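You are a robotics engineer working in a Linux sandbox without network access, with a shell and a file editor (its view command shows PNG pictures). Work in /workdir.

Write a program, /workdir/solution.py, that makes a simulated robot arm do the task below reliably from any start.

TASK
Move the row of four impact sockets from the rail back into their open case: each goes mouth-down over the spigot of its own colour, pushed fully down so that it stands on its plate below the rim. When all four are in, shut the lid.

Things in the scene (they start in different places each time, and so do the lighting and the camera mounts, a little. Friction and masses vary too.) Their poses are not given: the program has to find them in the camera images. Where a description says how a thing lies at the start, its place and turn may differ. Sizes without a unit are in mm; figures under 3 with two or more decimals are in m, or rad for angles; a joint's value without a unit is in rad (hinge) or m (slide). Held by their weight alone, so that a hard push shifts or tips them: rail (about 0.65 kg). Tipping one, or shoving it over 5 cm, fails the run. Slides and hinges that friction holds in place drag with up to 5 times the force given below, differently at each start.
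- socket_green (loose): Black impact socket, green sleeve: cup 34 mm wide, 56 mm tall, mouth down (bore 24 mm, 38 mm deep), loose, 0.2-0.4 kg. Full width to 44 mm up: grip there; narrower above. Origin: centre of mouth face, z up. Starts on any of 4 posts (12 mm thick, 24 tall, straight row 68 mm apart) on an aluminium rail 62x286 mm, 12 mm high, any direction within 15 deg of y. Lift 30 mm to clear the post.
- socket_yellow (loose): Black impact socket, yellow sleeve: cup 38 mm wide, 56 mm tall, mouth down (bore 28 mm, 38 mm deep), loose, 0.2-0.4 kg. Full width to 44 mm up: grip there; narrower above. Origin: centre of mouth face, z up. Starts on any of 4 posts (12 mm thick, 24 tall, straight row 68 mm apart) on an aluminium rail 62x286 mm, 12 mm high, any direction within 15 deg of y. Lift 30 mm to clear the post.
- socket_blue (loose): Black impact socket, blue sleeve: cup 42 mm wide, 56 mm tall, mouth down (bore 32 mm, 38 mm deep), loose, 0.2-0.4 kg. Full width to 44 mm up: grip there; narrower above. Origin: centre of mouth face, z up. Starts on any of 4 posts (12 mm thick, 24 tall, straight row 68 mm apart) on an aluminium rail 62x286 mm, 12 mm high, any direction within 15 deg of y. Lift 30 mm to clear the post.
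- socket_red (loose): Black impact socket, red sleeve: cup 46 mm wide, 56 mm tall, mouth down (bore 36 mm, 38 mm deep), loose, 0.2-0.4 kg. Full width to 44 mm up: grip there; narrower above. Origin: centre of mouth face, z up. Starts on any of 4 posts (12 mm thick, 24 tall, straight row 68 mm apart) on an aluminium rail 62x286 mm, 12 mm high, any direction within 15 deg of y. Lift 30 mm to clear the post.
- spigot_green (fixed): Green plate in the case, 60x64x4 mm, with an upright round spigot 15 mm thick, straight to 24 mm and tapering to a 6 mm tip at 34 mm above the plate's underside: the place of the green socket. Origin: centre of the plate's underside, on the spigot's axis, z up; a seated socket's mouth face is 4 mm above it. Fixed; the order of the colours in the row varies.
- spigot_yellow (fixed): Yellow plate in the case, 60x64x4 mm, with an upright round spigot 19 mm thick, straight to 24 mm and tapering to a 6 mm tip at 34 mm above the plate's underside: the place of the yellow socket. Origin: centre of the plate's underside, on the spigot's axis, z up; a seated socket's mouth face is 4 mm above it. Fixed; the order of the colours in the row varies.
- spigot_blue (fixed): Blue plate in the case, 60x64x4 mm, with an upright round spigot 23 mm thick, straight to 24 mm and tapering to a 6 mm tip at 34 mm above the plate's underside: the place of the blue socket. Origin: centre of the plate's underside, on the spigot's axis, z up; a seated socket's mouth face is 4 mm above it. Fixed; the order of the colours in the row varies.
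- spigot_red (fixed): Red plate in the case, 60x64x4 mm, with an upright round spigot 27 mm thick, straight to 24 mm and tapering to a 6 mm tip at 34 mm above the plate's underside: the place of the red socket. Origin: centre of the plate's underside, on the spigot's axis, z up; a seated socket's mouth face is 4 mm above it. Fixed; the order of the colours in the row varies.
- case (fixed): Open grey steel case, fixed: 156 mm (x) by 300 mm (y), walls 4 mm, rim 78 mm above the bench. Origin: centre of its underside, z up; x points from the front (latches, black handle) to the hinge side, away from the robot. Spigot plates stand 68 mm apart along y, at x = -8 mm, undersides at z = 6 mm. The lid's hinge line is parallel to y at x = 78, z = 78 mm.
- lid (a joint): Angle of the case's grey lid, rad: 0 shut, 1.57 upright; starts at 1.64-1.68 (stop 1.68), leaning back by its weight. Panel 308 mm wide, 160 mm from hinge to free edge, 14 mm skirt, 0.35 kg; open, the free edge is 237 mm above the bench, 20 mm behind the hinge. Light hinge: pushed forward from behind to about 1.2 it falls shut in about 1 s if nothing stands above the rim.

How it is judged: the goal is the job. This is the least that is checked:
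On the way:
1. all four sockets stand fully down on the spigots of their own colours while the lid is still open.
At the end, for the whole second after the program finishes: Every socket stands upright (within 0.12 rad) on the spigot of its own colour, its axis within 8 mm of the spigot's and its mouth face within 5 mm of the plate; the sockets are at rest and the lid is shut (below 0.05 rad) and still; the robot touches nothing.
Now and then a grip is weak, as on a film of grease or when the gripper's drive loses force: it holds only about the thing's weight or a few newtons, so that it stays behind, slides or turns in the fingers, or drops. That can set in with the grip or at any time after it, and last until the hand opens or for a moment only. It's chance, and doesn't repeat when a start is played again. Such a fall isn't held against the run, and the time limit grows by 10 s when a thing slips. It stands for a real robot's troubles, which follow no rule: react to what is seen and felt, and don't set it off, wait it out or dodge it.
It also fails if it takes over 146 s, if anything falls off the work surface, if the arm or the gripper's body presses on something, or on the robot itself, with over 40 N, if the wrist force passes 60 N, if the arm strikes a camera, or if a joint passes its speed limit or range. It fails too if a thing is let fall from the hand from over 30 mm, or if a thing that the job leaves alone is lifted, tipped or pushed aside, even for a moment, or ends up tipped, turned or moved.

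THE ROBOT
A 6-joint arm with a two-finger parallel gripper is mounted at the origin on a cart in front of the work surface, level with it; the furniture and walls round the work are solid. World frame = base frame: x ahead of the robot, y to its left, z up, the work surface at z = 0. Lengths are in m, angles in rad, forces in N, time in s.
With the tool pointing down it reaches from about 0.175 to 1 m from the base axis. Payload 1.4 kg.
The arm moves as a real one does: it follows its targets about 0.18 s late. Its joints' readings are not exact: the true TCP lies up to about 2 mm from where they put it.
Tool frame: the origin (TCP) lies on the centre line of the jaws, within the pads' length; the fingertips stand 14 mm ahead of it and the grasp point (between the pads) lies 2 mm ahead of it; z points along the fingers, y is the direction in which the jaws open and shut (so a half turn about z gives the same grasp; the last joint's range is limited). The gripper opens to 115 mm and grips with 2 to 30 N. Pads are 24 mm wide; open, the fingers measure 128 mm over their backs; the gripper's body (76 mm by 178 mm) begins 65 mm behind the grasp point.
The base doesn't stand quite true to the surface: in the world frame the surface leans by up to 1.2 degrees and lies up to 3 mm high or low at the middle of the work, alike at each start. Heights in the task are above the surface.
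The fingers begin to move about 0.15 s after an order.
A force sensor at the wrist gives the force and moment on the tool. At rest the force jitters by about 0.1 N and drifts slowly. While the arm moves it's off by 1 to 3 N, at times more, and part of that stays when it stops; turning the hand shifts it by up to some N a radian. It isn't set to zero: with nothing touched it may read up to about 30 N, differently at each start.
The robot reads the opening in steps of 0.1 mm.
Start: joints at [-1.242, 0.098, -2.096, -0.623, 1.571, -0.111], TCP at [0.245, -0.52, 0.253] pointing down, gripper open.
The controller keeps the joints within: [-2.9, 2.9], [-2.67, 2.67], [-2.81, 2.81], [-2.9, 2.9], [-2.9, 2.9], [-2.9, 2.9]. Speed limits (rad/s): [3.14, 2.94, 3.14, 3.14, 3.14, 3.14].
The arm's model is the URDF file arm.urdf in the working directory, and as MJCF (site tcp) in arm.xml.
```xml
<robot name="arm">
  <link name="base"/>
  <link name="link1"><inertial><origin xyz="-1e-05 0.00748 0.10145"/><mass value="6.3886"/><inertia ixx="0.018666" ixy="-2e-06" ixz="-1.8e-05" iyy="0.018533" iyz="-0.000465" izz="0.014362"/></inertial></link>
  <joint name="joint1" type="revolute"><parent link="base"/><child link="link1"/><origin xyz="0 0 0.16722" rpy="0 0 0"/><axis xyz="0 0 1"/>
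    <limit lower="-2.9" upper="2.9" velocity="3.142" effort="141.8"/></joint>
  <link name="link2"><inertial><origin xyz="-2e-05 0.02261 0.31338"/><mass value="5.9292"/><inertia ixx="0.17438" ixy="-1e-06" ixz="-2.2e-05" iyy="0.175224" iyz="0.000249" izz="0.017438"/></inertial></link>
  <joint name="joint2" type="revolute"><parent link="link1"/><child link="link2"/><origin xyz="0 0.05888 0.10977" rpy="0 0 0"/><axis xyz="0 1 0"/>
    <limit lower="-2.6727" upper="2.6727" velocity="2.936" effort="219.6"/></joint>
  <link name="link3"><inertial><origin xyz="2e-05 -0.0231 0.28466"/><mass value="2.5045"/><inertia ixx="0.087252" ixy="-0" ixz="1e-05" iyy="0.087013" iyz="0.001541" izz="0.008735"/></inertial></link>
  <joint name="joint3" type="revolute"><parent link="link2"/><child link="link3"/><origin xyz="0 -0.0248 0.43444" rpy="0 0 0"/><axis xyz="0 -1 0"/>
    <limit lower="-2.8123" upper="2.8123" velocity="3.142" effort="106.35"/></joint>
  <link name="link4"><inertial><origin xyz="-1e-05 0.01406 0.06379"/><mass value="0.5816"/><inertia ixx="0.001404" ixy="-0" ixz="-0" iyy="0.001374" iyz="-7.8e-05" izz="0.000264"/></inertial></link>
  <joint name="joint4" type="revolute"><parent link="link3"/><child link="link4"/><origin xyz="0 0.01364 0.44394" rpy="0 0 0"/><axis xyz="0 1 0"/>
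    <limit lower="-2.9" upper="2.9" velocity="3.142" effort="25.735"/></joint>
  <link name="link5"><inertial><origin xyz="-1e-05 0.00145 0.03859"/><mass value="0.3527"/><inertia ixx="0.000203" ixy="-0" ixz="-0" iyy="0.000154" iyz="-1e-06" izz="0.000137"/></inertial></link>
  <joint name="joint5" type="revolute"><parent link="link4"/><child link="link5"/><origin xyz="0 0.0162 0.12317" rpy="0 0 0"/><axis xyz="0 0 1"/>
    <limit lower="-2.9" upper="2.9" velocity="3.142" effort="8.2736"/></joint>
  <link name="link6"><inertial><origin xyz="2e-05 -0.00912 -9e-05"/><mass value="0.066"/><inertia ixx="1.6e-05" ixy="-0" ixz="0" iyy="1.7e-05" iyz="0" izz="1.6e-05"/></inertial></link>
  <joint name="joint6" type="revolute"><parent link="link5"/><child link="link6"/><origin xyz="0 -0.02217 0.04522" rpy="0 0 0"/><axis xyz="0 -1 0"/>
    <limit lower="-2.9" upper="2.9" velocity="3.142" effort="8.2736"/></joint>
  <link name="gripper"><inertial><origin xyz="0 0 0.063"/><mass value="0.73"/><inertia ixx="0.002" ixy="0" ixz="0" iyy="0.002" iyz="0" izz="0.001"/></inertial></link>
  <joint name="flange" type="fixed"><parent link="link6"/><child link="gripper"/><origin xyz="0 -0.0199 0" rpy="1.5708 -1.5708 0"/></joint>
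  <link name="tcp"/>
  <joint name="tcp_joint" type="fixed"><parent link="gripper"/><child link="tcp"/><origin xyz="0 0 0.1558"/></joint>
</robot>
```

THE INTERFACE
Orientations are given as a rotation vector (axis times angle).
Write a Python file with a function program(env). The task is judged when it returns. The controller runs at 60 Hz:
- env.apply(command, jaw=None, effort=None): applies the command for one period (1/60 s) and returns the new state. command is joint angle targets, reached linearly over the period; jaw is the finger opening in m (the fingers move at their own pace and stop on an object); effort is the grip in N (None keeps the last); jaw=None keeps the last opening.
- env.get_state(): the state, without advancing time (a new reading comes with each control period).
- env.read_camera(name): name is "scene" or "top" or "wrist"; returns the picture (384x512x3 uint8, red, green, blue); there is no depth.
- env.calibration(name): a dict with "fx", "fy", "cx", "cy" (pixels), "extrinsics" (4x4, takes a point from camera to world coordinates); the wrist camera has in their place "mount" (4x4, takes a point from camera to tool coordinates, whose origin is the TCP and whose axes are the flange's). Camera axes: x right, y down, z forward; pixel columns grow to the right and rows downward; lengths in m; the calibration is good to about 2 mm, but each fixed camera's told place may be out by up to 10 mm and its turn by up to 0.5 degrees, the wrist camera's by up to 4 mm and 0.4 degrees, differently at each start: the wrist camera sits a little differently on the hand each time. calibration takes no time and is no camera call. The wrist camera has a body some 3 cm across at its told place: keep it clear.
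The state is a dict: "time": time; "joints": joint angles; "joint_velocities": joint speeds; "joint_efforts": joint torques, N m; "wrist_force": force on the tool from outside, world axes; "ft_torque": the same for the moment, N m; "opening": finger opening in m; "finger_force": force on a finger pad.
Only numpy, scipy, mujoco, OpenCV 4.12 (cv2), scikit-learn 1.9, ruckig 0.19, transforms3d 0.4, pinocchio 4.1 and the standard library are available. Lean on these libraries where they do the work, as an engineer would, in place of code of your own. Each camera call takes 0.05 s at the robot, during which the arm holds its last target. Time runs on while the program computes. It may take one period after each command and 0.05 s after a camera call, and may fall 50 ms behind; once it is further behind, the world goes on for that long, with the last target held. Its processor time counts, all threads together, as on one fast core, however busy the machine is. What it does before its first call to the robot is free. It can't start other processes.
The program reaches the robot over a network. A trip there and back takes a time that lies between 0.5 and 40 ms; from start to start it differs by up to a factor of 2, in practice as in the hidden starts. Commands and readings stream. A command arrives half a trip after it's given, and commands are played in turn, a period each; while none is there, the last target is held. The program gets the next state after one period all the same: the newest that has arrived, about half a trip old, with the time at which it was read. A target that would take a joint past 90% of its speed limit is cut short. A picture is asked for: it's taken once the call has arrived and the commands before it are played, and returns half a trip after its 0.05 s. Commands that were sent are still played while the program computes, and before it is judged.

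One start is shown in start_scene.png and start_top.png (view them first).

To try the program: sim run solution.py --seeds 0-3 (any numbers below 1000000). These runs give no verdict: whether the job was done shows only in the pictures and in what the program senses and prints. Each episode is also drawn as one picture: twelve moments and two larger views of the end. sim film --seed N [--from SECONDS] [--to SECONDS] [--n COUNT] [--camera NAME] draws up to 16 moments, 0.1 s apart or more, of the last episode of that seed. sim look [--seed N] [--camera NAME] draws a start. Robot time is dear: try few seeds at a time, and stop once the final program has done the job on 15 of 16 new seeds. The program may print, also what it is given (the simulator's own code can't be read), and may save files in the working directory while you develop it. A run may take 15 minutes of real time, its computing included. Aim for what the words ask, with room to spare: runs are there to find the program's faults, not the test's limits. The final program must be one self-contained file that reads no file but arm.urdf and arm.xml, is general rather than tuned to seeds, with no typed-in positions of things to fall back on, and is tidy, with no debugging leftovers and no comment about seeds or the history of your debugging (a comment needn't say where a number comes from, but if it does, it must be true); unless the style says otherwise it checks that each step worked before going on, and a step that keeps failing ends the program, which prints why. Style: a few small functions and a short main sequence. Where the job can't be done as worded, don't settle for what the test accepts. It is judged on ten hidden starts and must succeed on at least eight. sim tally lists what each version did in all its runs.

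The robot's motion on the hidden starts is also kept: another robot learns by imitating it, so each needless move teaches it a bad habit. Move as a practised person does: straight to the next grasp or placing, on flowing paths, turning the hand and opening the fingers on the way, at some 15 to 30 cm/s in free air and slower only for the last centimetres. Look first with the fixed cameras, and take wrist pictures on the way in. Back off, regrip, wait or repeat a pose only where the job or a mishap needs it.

View /workdir/start_scene.png

View /workdir/start_top.png

```bash
cd /workdir; ls -la; cat arm.xml; sim --help; nproc
```

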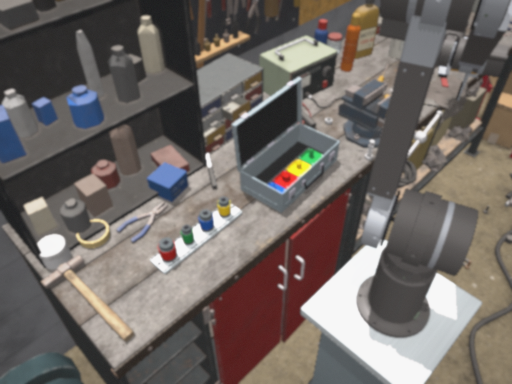

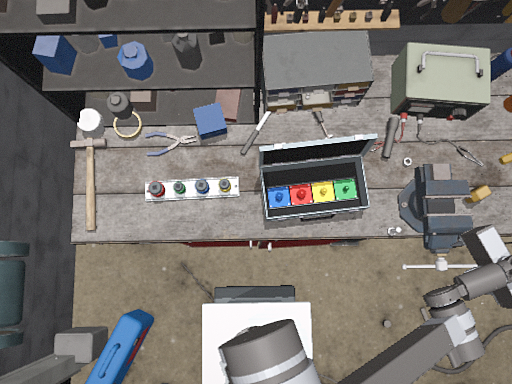

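```text
total 640
drwxr-xr-x  3 agent agent   4096 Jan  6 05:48 .
drwxr-xr-x 23 root  root    4096 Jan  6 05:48 ..
-rw-r--r--  1 agent agent   3050 Jan  1  1970 arm.urdf
-rw-r--r--  1 agent agent   2087 Jan  1  1970 arm.xml
drwxr-xr-x  2 agent agent   4096 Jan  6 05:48 pics
-rw-r--r--  1 agent agent 281505 Jan  1  1970 start_scene.png
-rw-r--r--  1 agent agent 352130 Jan  1  1970 start_top.png
<mujoco model="arm">
  <compiler angle="radian" eulerseq="XYZ"/>
  <worldbody>
    <body name="link1" pos="0 0 0.16722" euler="0 0 0">
      <joint name="joint1" axis="0 0 1" range="-2.9 2.9" armature="4.1"/>
      <inertial pos="-1e-05 0.00748 0.10145" mass="6.3886" fullinertia="0.018666 0.018533 0.014362 -2e-06 -1.8e-05 -0.000465"/>
      <body name="link2" pos="0 0.05888 0.10977" euler="0 0 0">
        <joint name="joint2" axis="0 1 0" range="-2.6727 2.6727" armature="10.9"/>
        <inertial pos="-2e-05 0.02261 0.31338" mass="5.9292" fullinertia="0.17438 0.175224 0.017438 -1e-06 -2.2e-05 0.000249"/>
        <body name="link3" pos="0 -0.0248 0.43444" euler="0 0 0">
          <joint name="joint3" axis="0 -1 0" range="-2.8123 2.8123" armature="3.72"/>
          <inertial pos="2e-05 -0.0231 0.28466" mass="2.5045" fullinertia="0.087252 0.087013 0.008735 -0 1e-05 0.001541"/>
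          <body name="link4" pos="0 0.01364 0.44394" euler="0 0 0">
            <joint name="joint4" axis="0 1 0" range="-2.9 2.9" armature="0.237"/>
            <inertial pos="-1e-05 0.01406 0.06379" mass="0.5816" fullinertia="0.001404 0.001374 0.000264 -0 -0 -7.8e-05"/>
            <body name="link5" pos="0 0.0162 0.12317" euler="0 0 0">
              <joint name="joint5" axis="0 0 1" range="-2.9 2.9" armature="0.0234"/>
              <inertial pos="-1e-05 0.00145 0.03859" mass="0.3527" fullinertia="0.000203 0.000154 0.000137 -0 -0 -1e-06"/>
              <body name="link6" pos="0 -0.02217 0.04522" euler="0 0 0">
                <joint name="joint6" axis="0 -1 0" range="-2.9 2.9" armature="0.0195"/>
                <inertial pos="2e-05 -0.00912 -9e-05" mass="0.066" fullinertia="1.6e-05 1.7e-05 1.6e-05 -0 0 0"/>
                <body name="gripper" pos="0 -0.0199 0" euler="1.5708 -1.5708 0">
                  <inertial pos="0 0 0.063" mass="0.73" diaginertia="0.002 0.002 0.001"/>
                  <site name="tcp" pos="0 0 0.1558"/>
                </body>
              </body>
            </body>
          </body>
        </body>
      </body>
    </body>
  </worldbody>
</mujoco>usage: sim [-h] {run,look,film,tally} ...

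positional arguments:
  {run,look,film,tally}

options:
  -h, --help            show this help message and exit
4
```

```bash
cd /workdir; sim run -h; sim look -h; sim film -h; ls pics
cat > probe.py <<'E'
import numpy as np, pickle, cv2, time, os
def program(env):
    s=env.get_state(); print(s)
    d={}
    for n in ['scene','top','wrist']:
        c=env.calibration(n); print(n,c)
        d[n]=(env.read_camera(n),c)
    os.makedirs('data',exist_ok=True)
    pickle.dump(d,open('data/p_%d.pkl'%(time.time()*1000),'wb'))
E
sim run probe.py --seeds 0-1; ls data pics
```

```text
usage: sim run [-h] [--seeds SEEDS] [--film] program

positional arguments:
  program

options:
  -h, --help     show this help message and exit
  --seeds SEEDS
  --film
usage: sim look [-h] [--seed SEED] [--camera CAMERA]

options:
  -h, --help       show this help message and exit
  --seed SEED
  --camera CAMERA
usage: sim film [-h] [--seed SEED] [--from START] [--to STOP] [--n N]
                [--camera CAMERA]

options:
  -h, --help       show this help message and exit
  --seed SEED
  --from START
  --to STOP
  --n N
  --camera CAMERA
seed 0: ran (1.46 s)
  peaks (forces smoothed over 0.04 s; joint_speed as a share of its limit): {'wrist_N': 0.02, 'joint_speed': 0.0}
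  printed:
    {'time': 0.0, 'joints': array([-1.24239422,  0.09791427, -2.09715796, -0.62243355,  1.57080649,
           -0.11141332]), 'joint_velocities': array([ 0.00200452, -0.00093962, -0.0039057 , -0.00336025, -0.00255774,
            0.00019877]), 'joint_efforts': array([-3.33197363e-01, -2.06831675e+01,  1.42205311e+01, -2.30528150e+00,
           -1.59632295e-02,  7.28205938e-03]), 'wrist_force': array([ 2.43561589,  4.3706623 , -7.30104624]), 'ft_torque': array([ 0.1377428 , -0.0144166 ,  0.03841296]), 'finger_force': 0.0, 'opening': 0.115128}
    scene {'fx': 449.94126370464375, 'fy': 449.94126370464375, 'cx': 248.8979861262315, 'cy': 189.78008265293272, 'extrinsics': array([[-0.71251892, -0.47531281,  0.51613421, -0.17767068],
           [-0.70055456,  0.52306075, -0.48541813,  0.60938953],
           [-0.03924409, -0.70744977, -0.70567324,  0.93869189],
           [ 0.        ,  0.        ,  0.        ,  1.        ]])}
    top {'fx': 450.45356901288096, 'fy': 450.45356901288096, 'cx': 247.8363031538486, 'cy': 186.2472025787367, 'extrinsics': array([[-1.86617233e-04, -9.81717076e-01,  1.90345862e-01,
             2.44566111e-01],
           [-9.99903577e-01,  2.82620129e-03,  1.35959395e-02,
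             2.62738655e-02],
           [-1.38853217e-02, -1.90324971e-01, -9.81622944e-01,
             1.36879868e+00],
           [ 0.00000000e+00,  0.00000000e+00,  0.00000000e+00,
             1.00000000e+00]])}
    wrist {'fx': 319.484833181645, 'fy': 319.484833181645, 'cx': 256.38463897351687, 'cy': 189.35904968338983, 'mount': array([[-2.04432983e-04, -9.60355894e-01, -2.78776821e-01,
             7.57902811e-02],
           [ 9.99999977e-01, -2.13735516e-04,  2.97436296e-06,
             2.66992192e-02],
           [-6.24409546e-05, -2.78776814e-01,  9.60355915e-01,
            -1.35375192e-01],
           [ 0.00000000e+00,  0.00000000e+00,  0.00000000e+00,
             1.00000000e+00]])}
seed 1: ran (1.46 s)
  peaks (forces smoothed over 0.04 s; joint_speed as a share of its limit): {'wrist_N': 0.02, 'joint_speed': 0.0}
  printed:
    {'time': 0.0, 'joints': array([-1.24238796,  0.09792001, -2.09716669, -0.62243978,  1.57080826,
           -0.11139676]), 'joint_velocities': array([-0.00052147,  0.00084103, -0.00336695, -0.00199202,  0.00447131,
            0.00338599]), 'joint_efforts': array([-3.29166233e-01, -2.07075437e+01,  1.42297316e+01, -2.30252087e+00,
            4.57851389e-03,  1.71572264e-02]), 'wrist_force': array([ 0.56505534, -4.38812736, -1.88864838]), 'ft_torque': array([0.01897185, 0.00866336, 0.00232928]), 'finger_force': 0.0, 'opening': 0.115128}
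    scene {'fx': 449.94126370464375, 'fy': 449.94126370464375, 'cx': 248.8979861262315, 'cy': 189.78008265293272, 'extrinsics': array([[-0.67679519, -0.50413819,  0.53646338, -0.15975911],
           [-0.73572979,  0.48843495, -0.46918332,  0.62895717],
           [-0.02549424, -0.7122331 , -0.7014799 ,  0.93803818],
           [ 0.        ,  0.        ,  0.        ,  1.        ]])}
    top {'fx': 450.45356901288096, 'fy': 450.45356901288096, 'cx': 247.8363031538486, 'cy': 186.2472025787367, 'extrinsics': array([[-0.01886633, -0.98585197,  0.16655318,  0.23948079],
           [-0.99970942,  0.0211006 ,  0.01165523,  0.01721643],
           [-0.01500471, -0.16628489, -0.98596359,  1.36093762],
           [ 0.        ,  0.        ,  0.        ,  1.        ]])}
    wrist {'fx': 319.484833181645, 'fy': 319.484833181645, 'cx': 256.38463897351687, 'cy': 189.35904968338983, 'mount': array([[-2.04432983e-04, -9.60355894e-01, -2.78776821e-01,
             7.57901989e-02],
           [ 9.99999977e-01, -2.13735516e-04,  2.97436296e-06,
             2.66975698e-02],
           [-6.24409546e-05, -2.78776814e-01,  9.60355915e-01,
            -1.35367569e-01],
           [ 0.00000000e+00,  0.00000000e+00,  0.00000000e+00,
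             1.00000000e+00]])}
2 run
data:
p_1799214517379.pkl
p_1799214517443.pkl

pics:
```

```bash
cd /workdir; for s in 0 1 2 3 4 5 6 7; do sim look --seed $s --camera top;sim look --seed $s --camera scene; done; ls -la pics; python -c "
import cv2,glob
for f in glob.glob('pics/*'): print(f,cv2.imread(f).shape)"
```

```text
picture: /workdir/pics/look_1.png
picture: /workdir/pics/look_2.png
picture: /workdir/pics/look_3.png
picture: /workdir/pics/look_4.png
picture: /workdir/pics/look_5.png
picture: /workdir/pics/look_6.png
picture: /workdir/pics/look_7.png
picture: /workdir/pics/look_8.png
picture: /workdir/pics/look_9.png
picture: /workdir/pics/look_10.png
picture: /workdir/pics/look_11.png
picture: /workdir/pics/look_12.png
picture: /workdir/pics/look_13.png
picture: /workdir/pics/look_14.png
picture: /workdir/pics/look_15.png
picture: /workdir/pics/look_16.png
total 4908
drwxr-xr-x 2 agent agent   4096 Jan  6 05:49 .
drwxr-xr-x 4 agent agent   4096 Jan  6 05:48 ..
-rw-r--r-- 1 agent agent 341153 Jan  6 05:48 look_1.png
-rw-r--r-- 1 agent agent 274035 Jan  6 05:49 look_10.png
-rw-r--r-- 1 agent agent 351897 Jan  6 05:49 look_11.png
-rw-r--r-- 1 agent agent 284522 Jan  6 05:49 look_12.png
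-rw-r--r-- 1 agent agent 348922 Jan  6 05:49 look_13.png
-rw-r--r-- 1 agent agent 274529 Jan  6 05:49 look_14.png
-rw-r--r-- 1 agent agent 353619 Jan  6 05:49 look_15.png
-rw-r--r-- 1 agent agent 275926 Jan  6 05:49 look_16.png
-rw-r--r-- 1 agent agent 263949 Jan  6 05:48 look_2.png
-rw-r--r-- 1 agent agent 347233 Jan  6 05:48 look_3.png
-rw-r--r-- 1 agent agent 276516 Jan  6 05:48 look_4.png
-rw-r--r-- 1 agent agent 350501 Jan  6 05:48 look_5.png
-rw-r--r-- 1 agent agent 277198 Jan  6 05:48 look_6.png
-rw-r--r-- 1 agent agent 343026 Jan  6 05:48 look_7.png
-rw-r--r-- 1 agent agent 273883 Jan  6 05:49 look_8.png
-rw-r--r-- 1 agent agent 351830 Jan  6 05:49 look_9.png
pics/look_12.png (384, 512, 3)
pics/look_5.png (384, 512, 3)
pics/look_10.png (384, 512, 3)
pics/look_8.png (384, 512, 3)
pics/look_9.png (384, 512, 3)
pics/look_4.png (384, 512, 3)
pics/look_3.png (384, 512, 3)
pics/look_6.png (384, 512, 3)
pics/look_7.png (384, 512, 3)
pics/look_14.png (384, 512, 3)
pics/look_16.png (384, 512, 3)
pics/look_13.png (384, 512, 3)
pics/look_11.png (384, 512, 3)
pics/look_15.png (384, 512, 3)
pics/look_1.png (384, 512, 3)
pics/look_2.png (384, 512, 3)
```

```bash
cd /workdir; python -c "
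import cv2,numpy as np
for nm,o in (('top',1),('scene',2)):
  im=[cv2.imread(f'pics/look_{2*i+o}.png') for i in range(8)]
  if nm=='top': im=[cv2.resize(i[40:280,60:460],None,fx=2,fy=2,interpolation=cv2.INTER_CUBIC) for i in im]
  else: im=[cv2.resize(i[60:300,60:460],None,fx=2,fy=2,interpolation=cv2.INTER_CUBIC) for i in im]
  cv2.imwrite(f'/tmp/{nm}.png',np.vstack([np.hstack(im[i:i+2]) for i in range(0,8,2)]))
"; sim look --seed 0 --camera wrist
```

View /tmp/top.png

View /tmp/scene.png

View /workdir/pics/look_17.png

```text
picture: /workdir/pics/look_17.png
```

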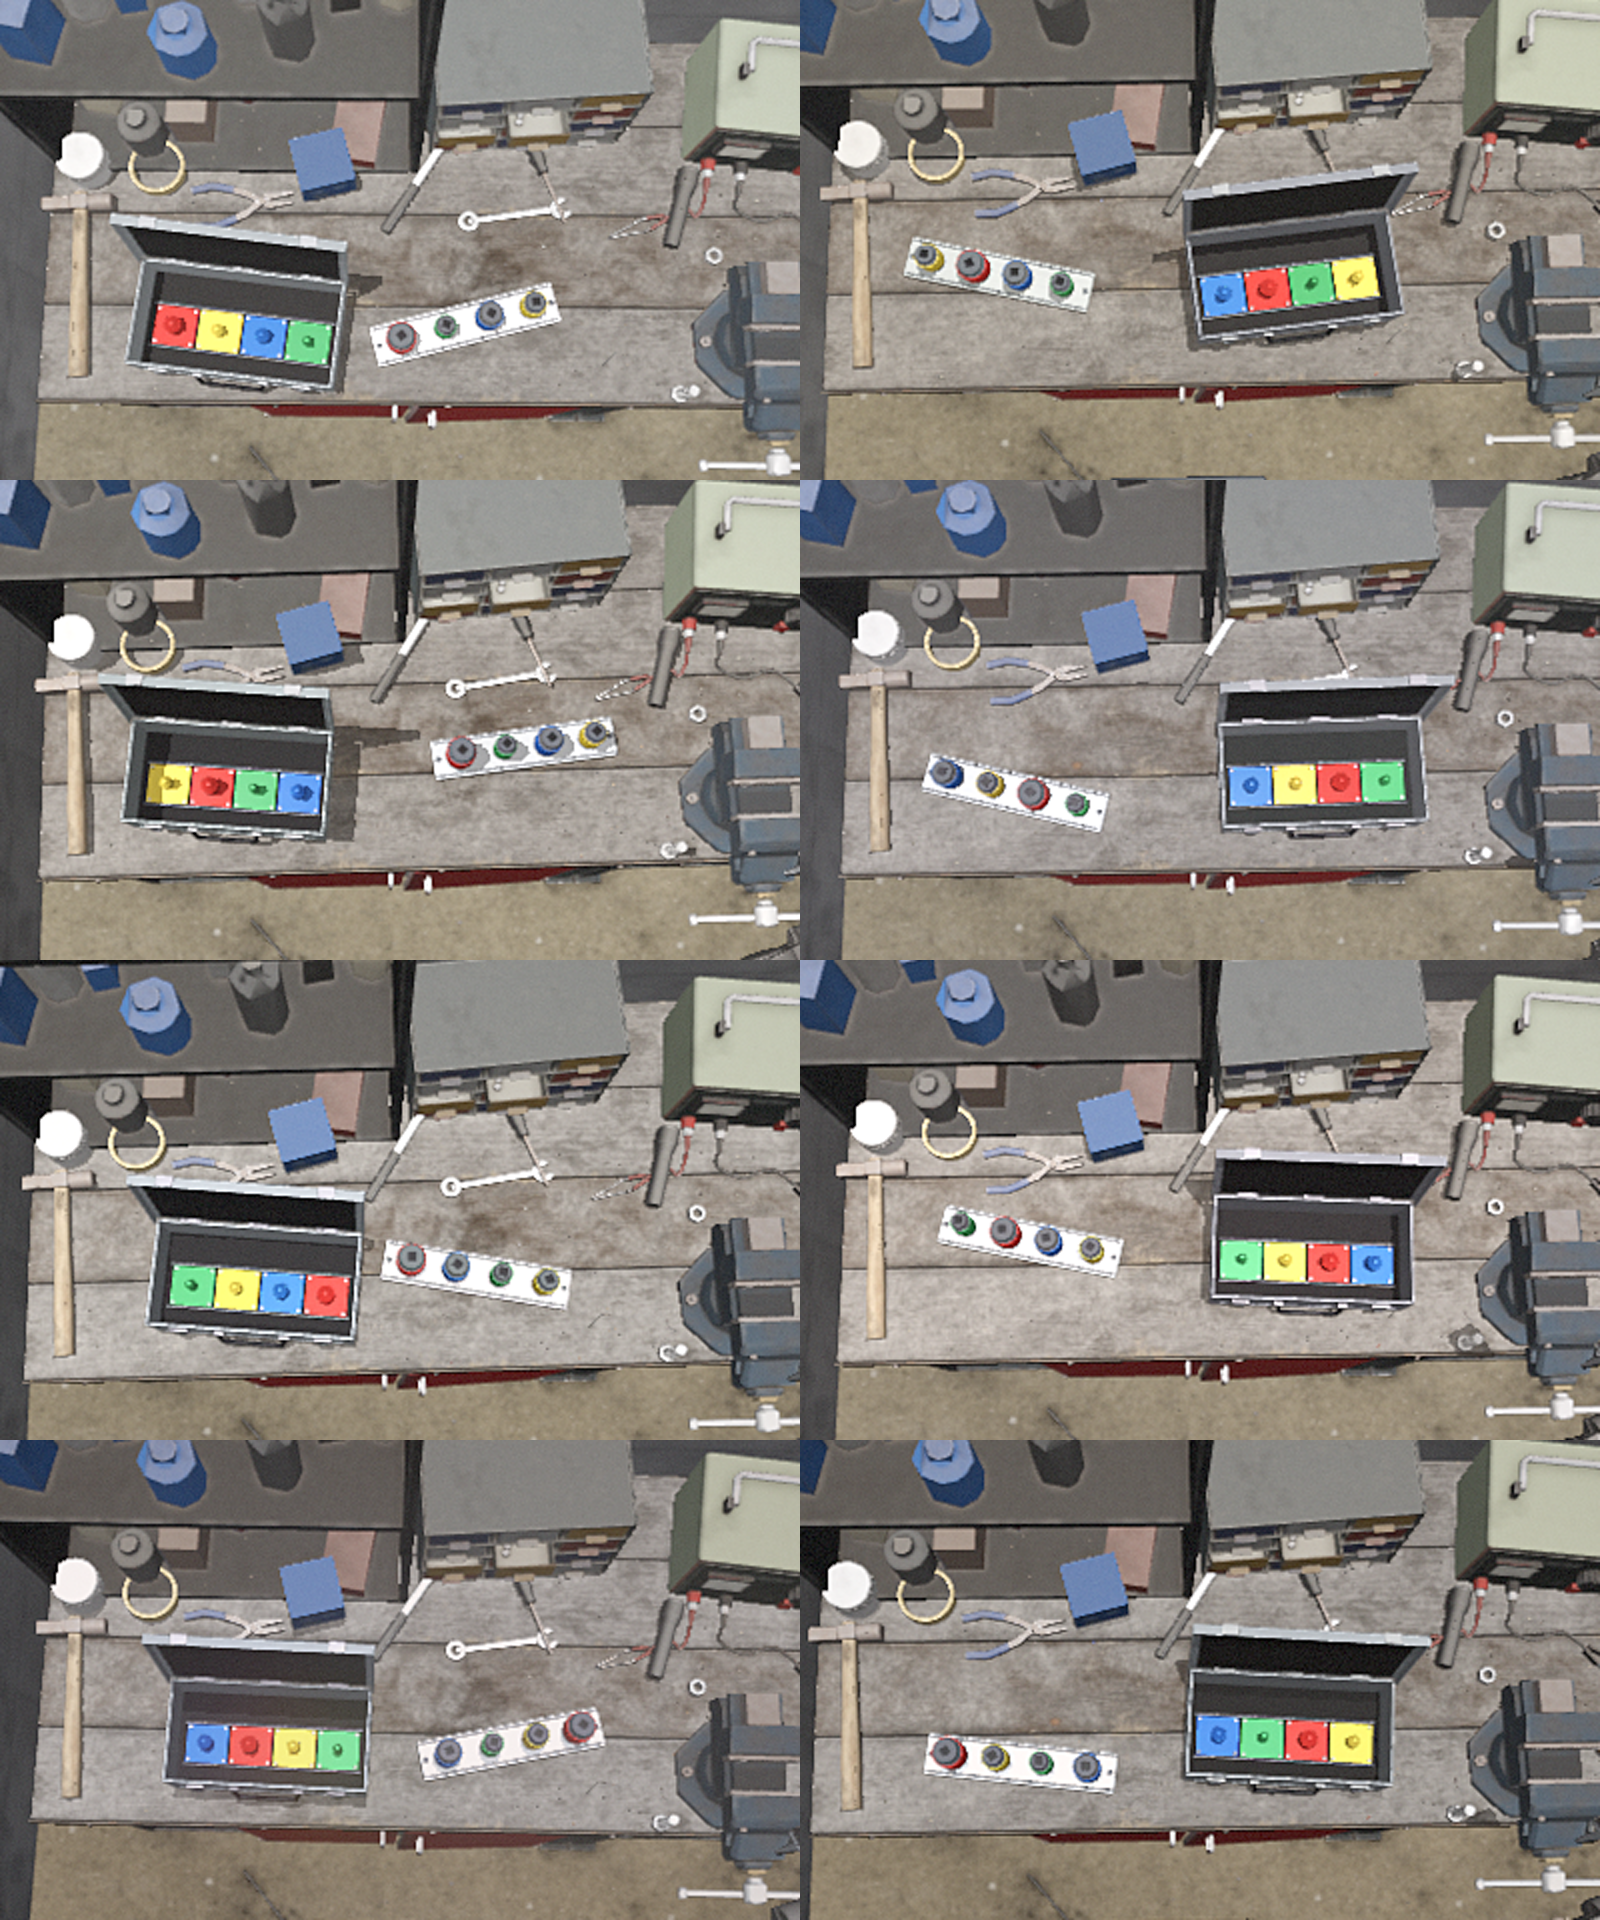

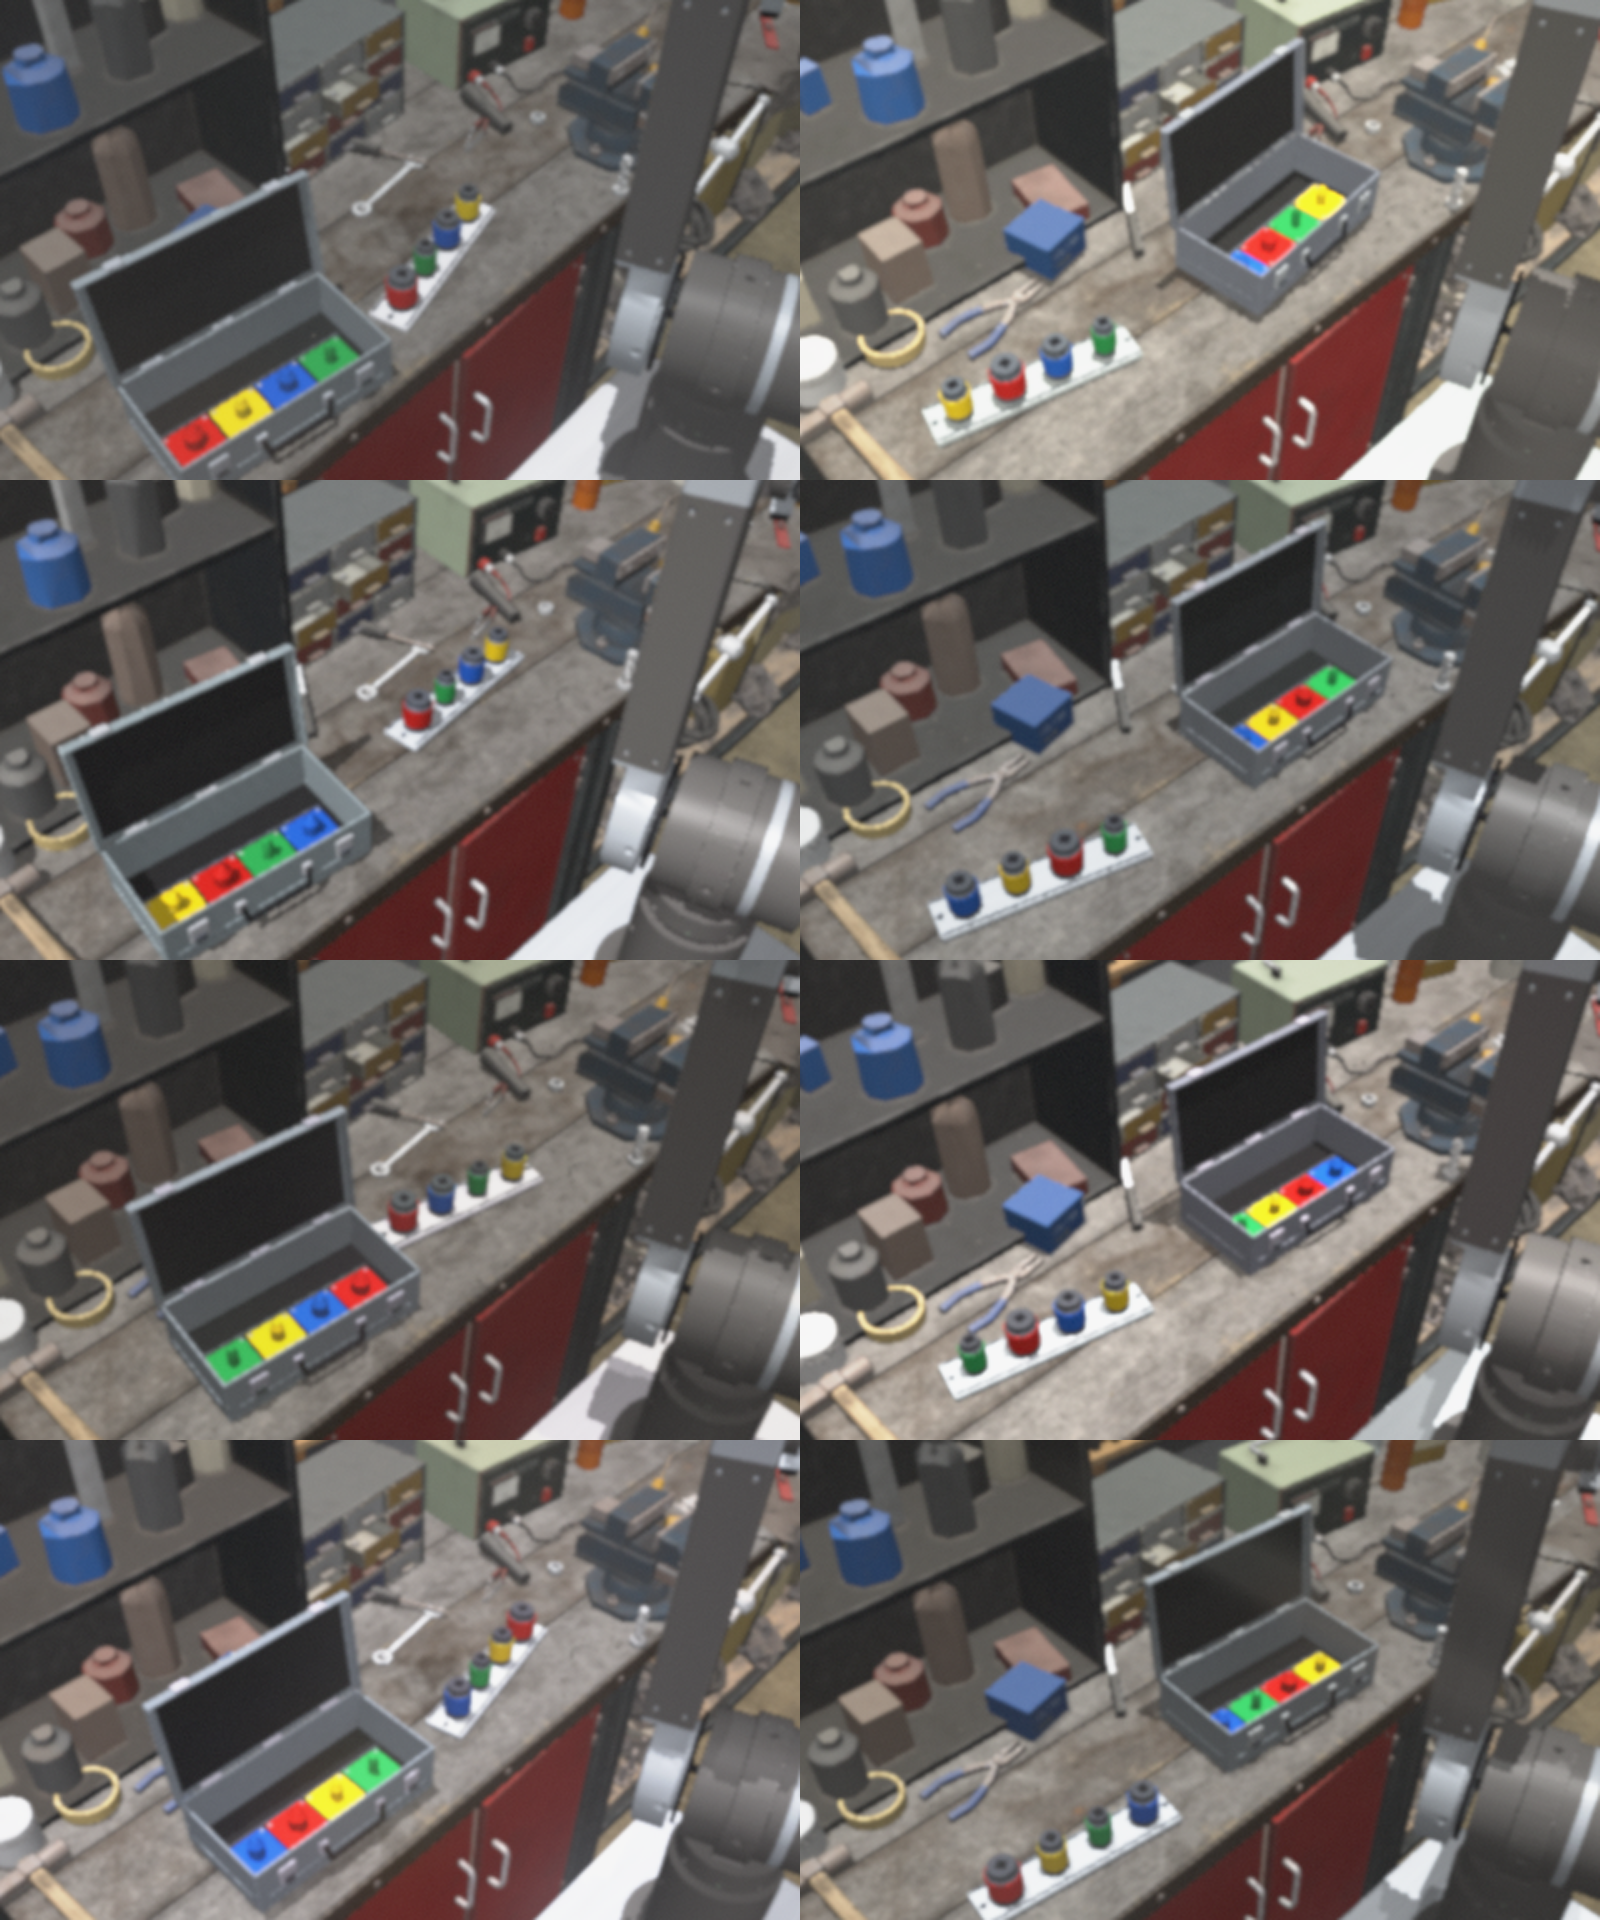

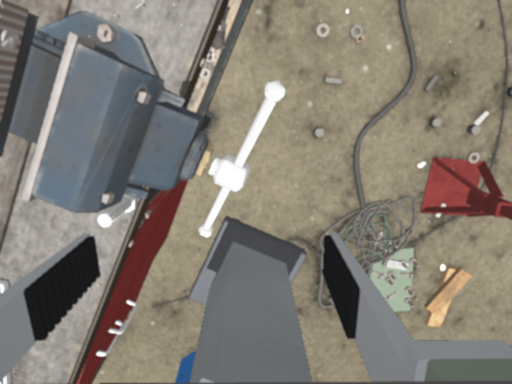

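```bash
cd /workdir; cat > probe.py <<'E'
import numpy as np, pickle, cv2, time, os, mujoco
from scipy.spatial.transform import Rotation as Rot
m=mujoco.MjModel.from_xml_path('arm.xml'); d=mujoco.MjData(m)
def fk(q):
    d.qpos[:]=q; mujoco.mj_kinematics(m,d); mujoco.mj_comPos(m,d)
    T=np.eye(4); T[:3,:3]=d.site_xmat[0].reshape(3,3); T[:3,3]=d.site_xpos[0]; return T
def ori(yaw,tilt): return Rot.from_euler('ZYX',[yaw,-tilt,np.pi]).as_matrix()
def ik(p,q):
    R=ori(p[3],p[4]); q=q.copy(); J=np.zeros((6,6))
    for i in range(4):
        T=fk(q); e=np.r_[p[:3]-T[:3,3],Rot.from_matrix(R@T[:3,:3].T).as_rotvec()]
        mujoco.mj_jacSite(m,d,J[:3],J[3:],0); q+=np.linalg.solve(J,e)
    return q
def program(env):
    s=env.get_state(); q=s['joints'].copy(); T=fk(q)
    cur=np.r_[T[:3,3],np.arctan2(T[1,0],T[0,0]),0]; print(cur)
    log=[];pics=[]
    def snap(n):
        a=env.get_state(); im=env.read_camera(n); b=env.get_state()
        pics.append(dict(n=n,im=im,a=a,b=b,c=env.calibration(n),i=len(log)))
    def go(p,T,jaw=None,snaps=(),hold=25):
        nonlocal cur,q
        N=int(T*60); p=np.array(p)
        for i in range(N+hold):
            u=min(1,(i+1)/N); x=cur+(p-cur)*(10*u**3-15*u**4+6*u**5); q=ik(x,q)
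            s=env.apply(q,jaw); log.append((x,q,s))
            if i in snaps: snap('wrist')
        cur=p
    snap('top');snap('scene')
    go([.43,-.17,.25,0,.26],2.2,.07); snap('wrist')
    go([.46,-.12,.14,0.2,.26],1.); snap('wrist')
    go([.46,-.08,.10,0.2,.26],.8); snap('wrist')
    go([.42,-.05,.18,0,.26],.8,hold=0)
    go([.42,.2,.18,-.1,.26],1.8,snaps=(40,55,70,85,100)); snap('wrist')
    go([.45,.2,.13,-.1,.26],.8,0.0,hold=50); snap('wrist');snap('scene');snap('top')
    pickle.dump((pics,log),open('data/probe.pkl','wb'))
E
python - <<'E'
import pickle,glob,numpy as np
d=pickle.load(open(sorted(glob.glob('/workdir/data/p_*'))[0],'rb'))
im,c=d['top'];E=c['extrinsics']
def bp(u,v,z):
    r=E[:3,:3]@[(u-c['cx'])/c['fx'],(v-c['cy'])/c['fy'],1];return (E[:3,3]+r*(z-E[2,3])/r[2]).round(3)
for u,v,z in [(175,325,.01),(308,341,.01),(401,337,.068),(535,301,.068),(250,170,0),(420,172,0),(440,152,0),(700,340,0),(400,402,0),(50,300,0)]:
    print(u,v,bp(u/2+60,v/2+40,z))
E
```

```text
175 325 [0.424 0.338 0.01 ]
308 341 [0.396 0.137 0.01 ]
401 337 [ 0.392 -0.003  0.068]
535 301 [ 0.44  -0.198  0.068]
250 170 [0.669 0.227 0.   ]
420 172 [ 0.659 -0.04   0.   ]
440 152 [ 0.691 -0.072  0.   ]
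700 340 [ 0.386 -0.455  0.   ]
400 402 [ 0.302 -0.     0.   ]
50 300 [0.468 0.534 0.   ]
```

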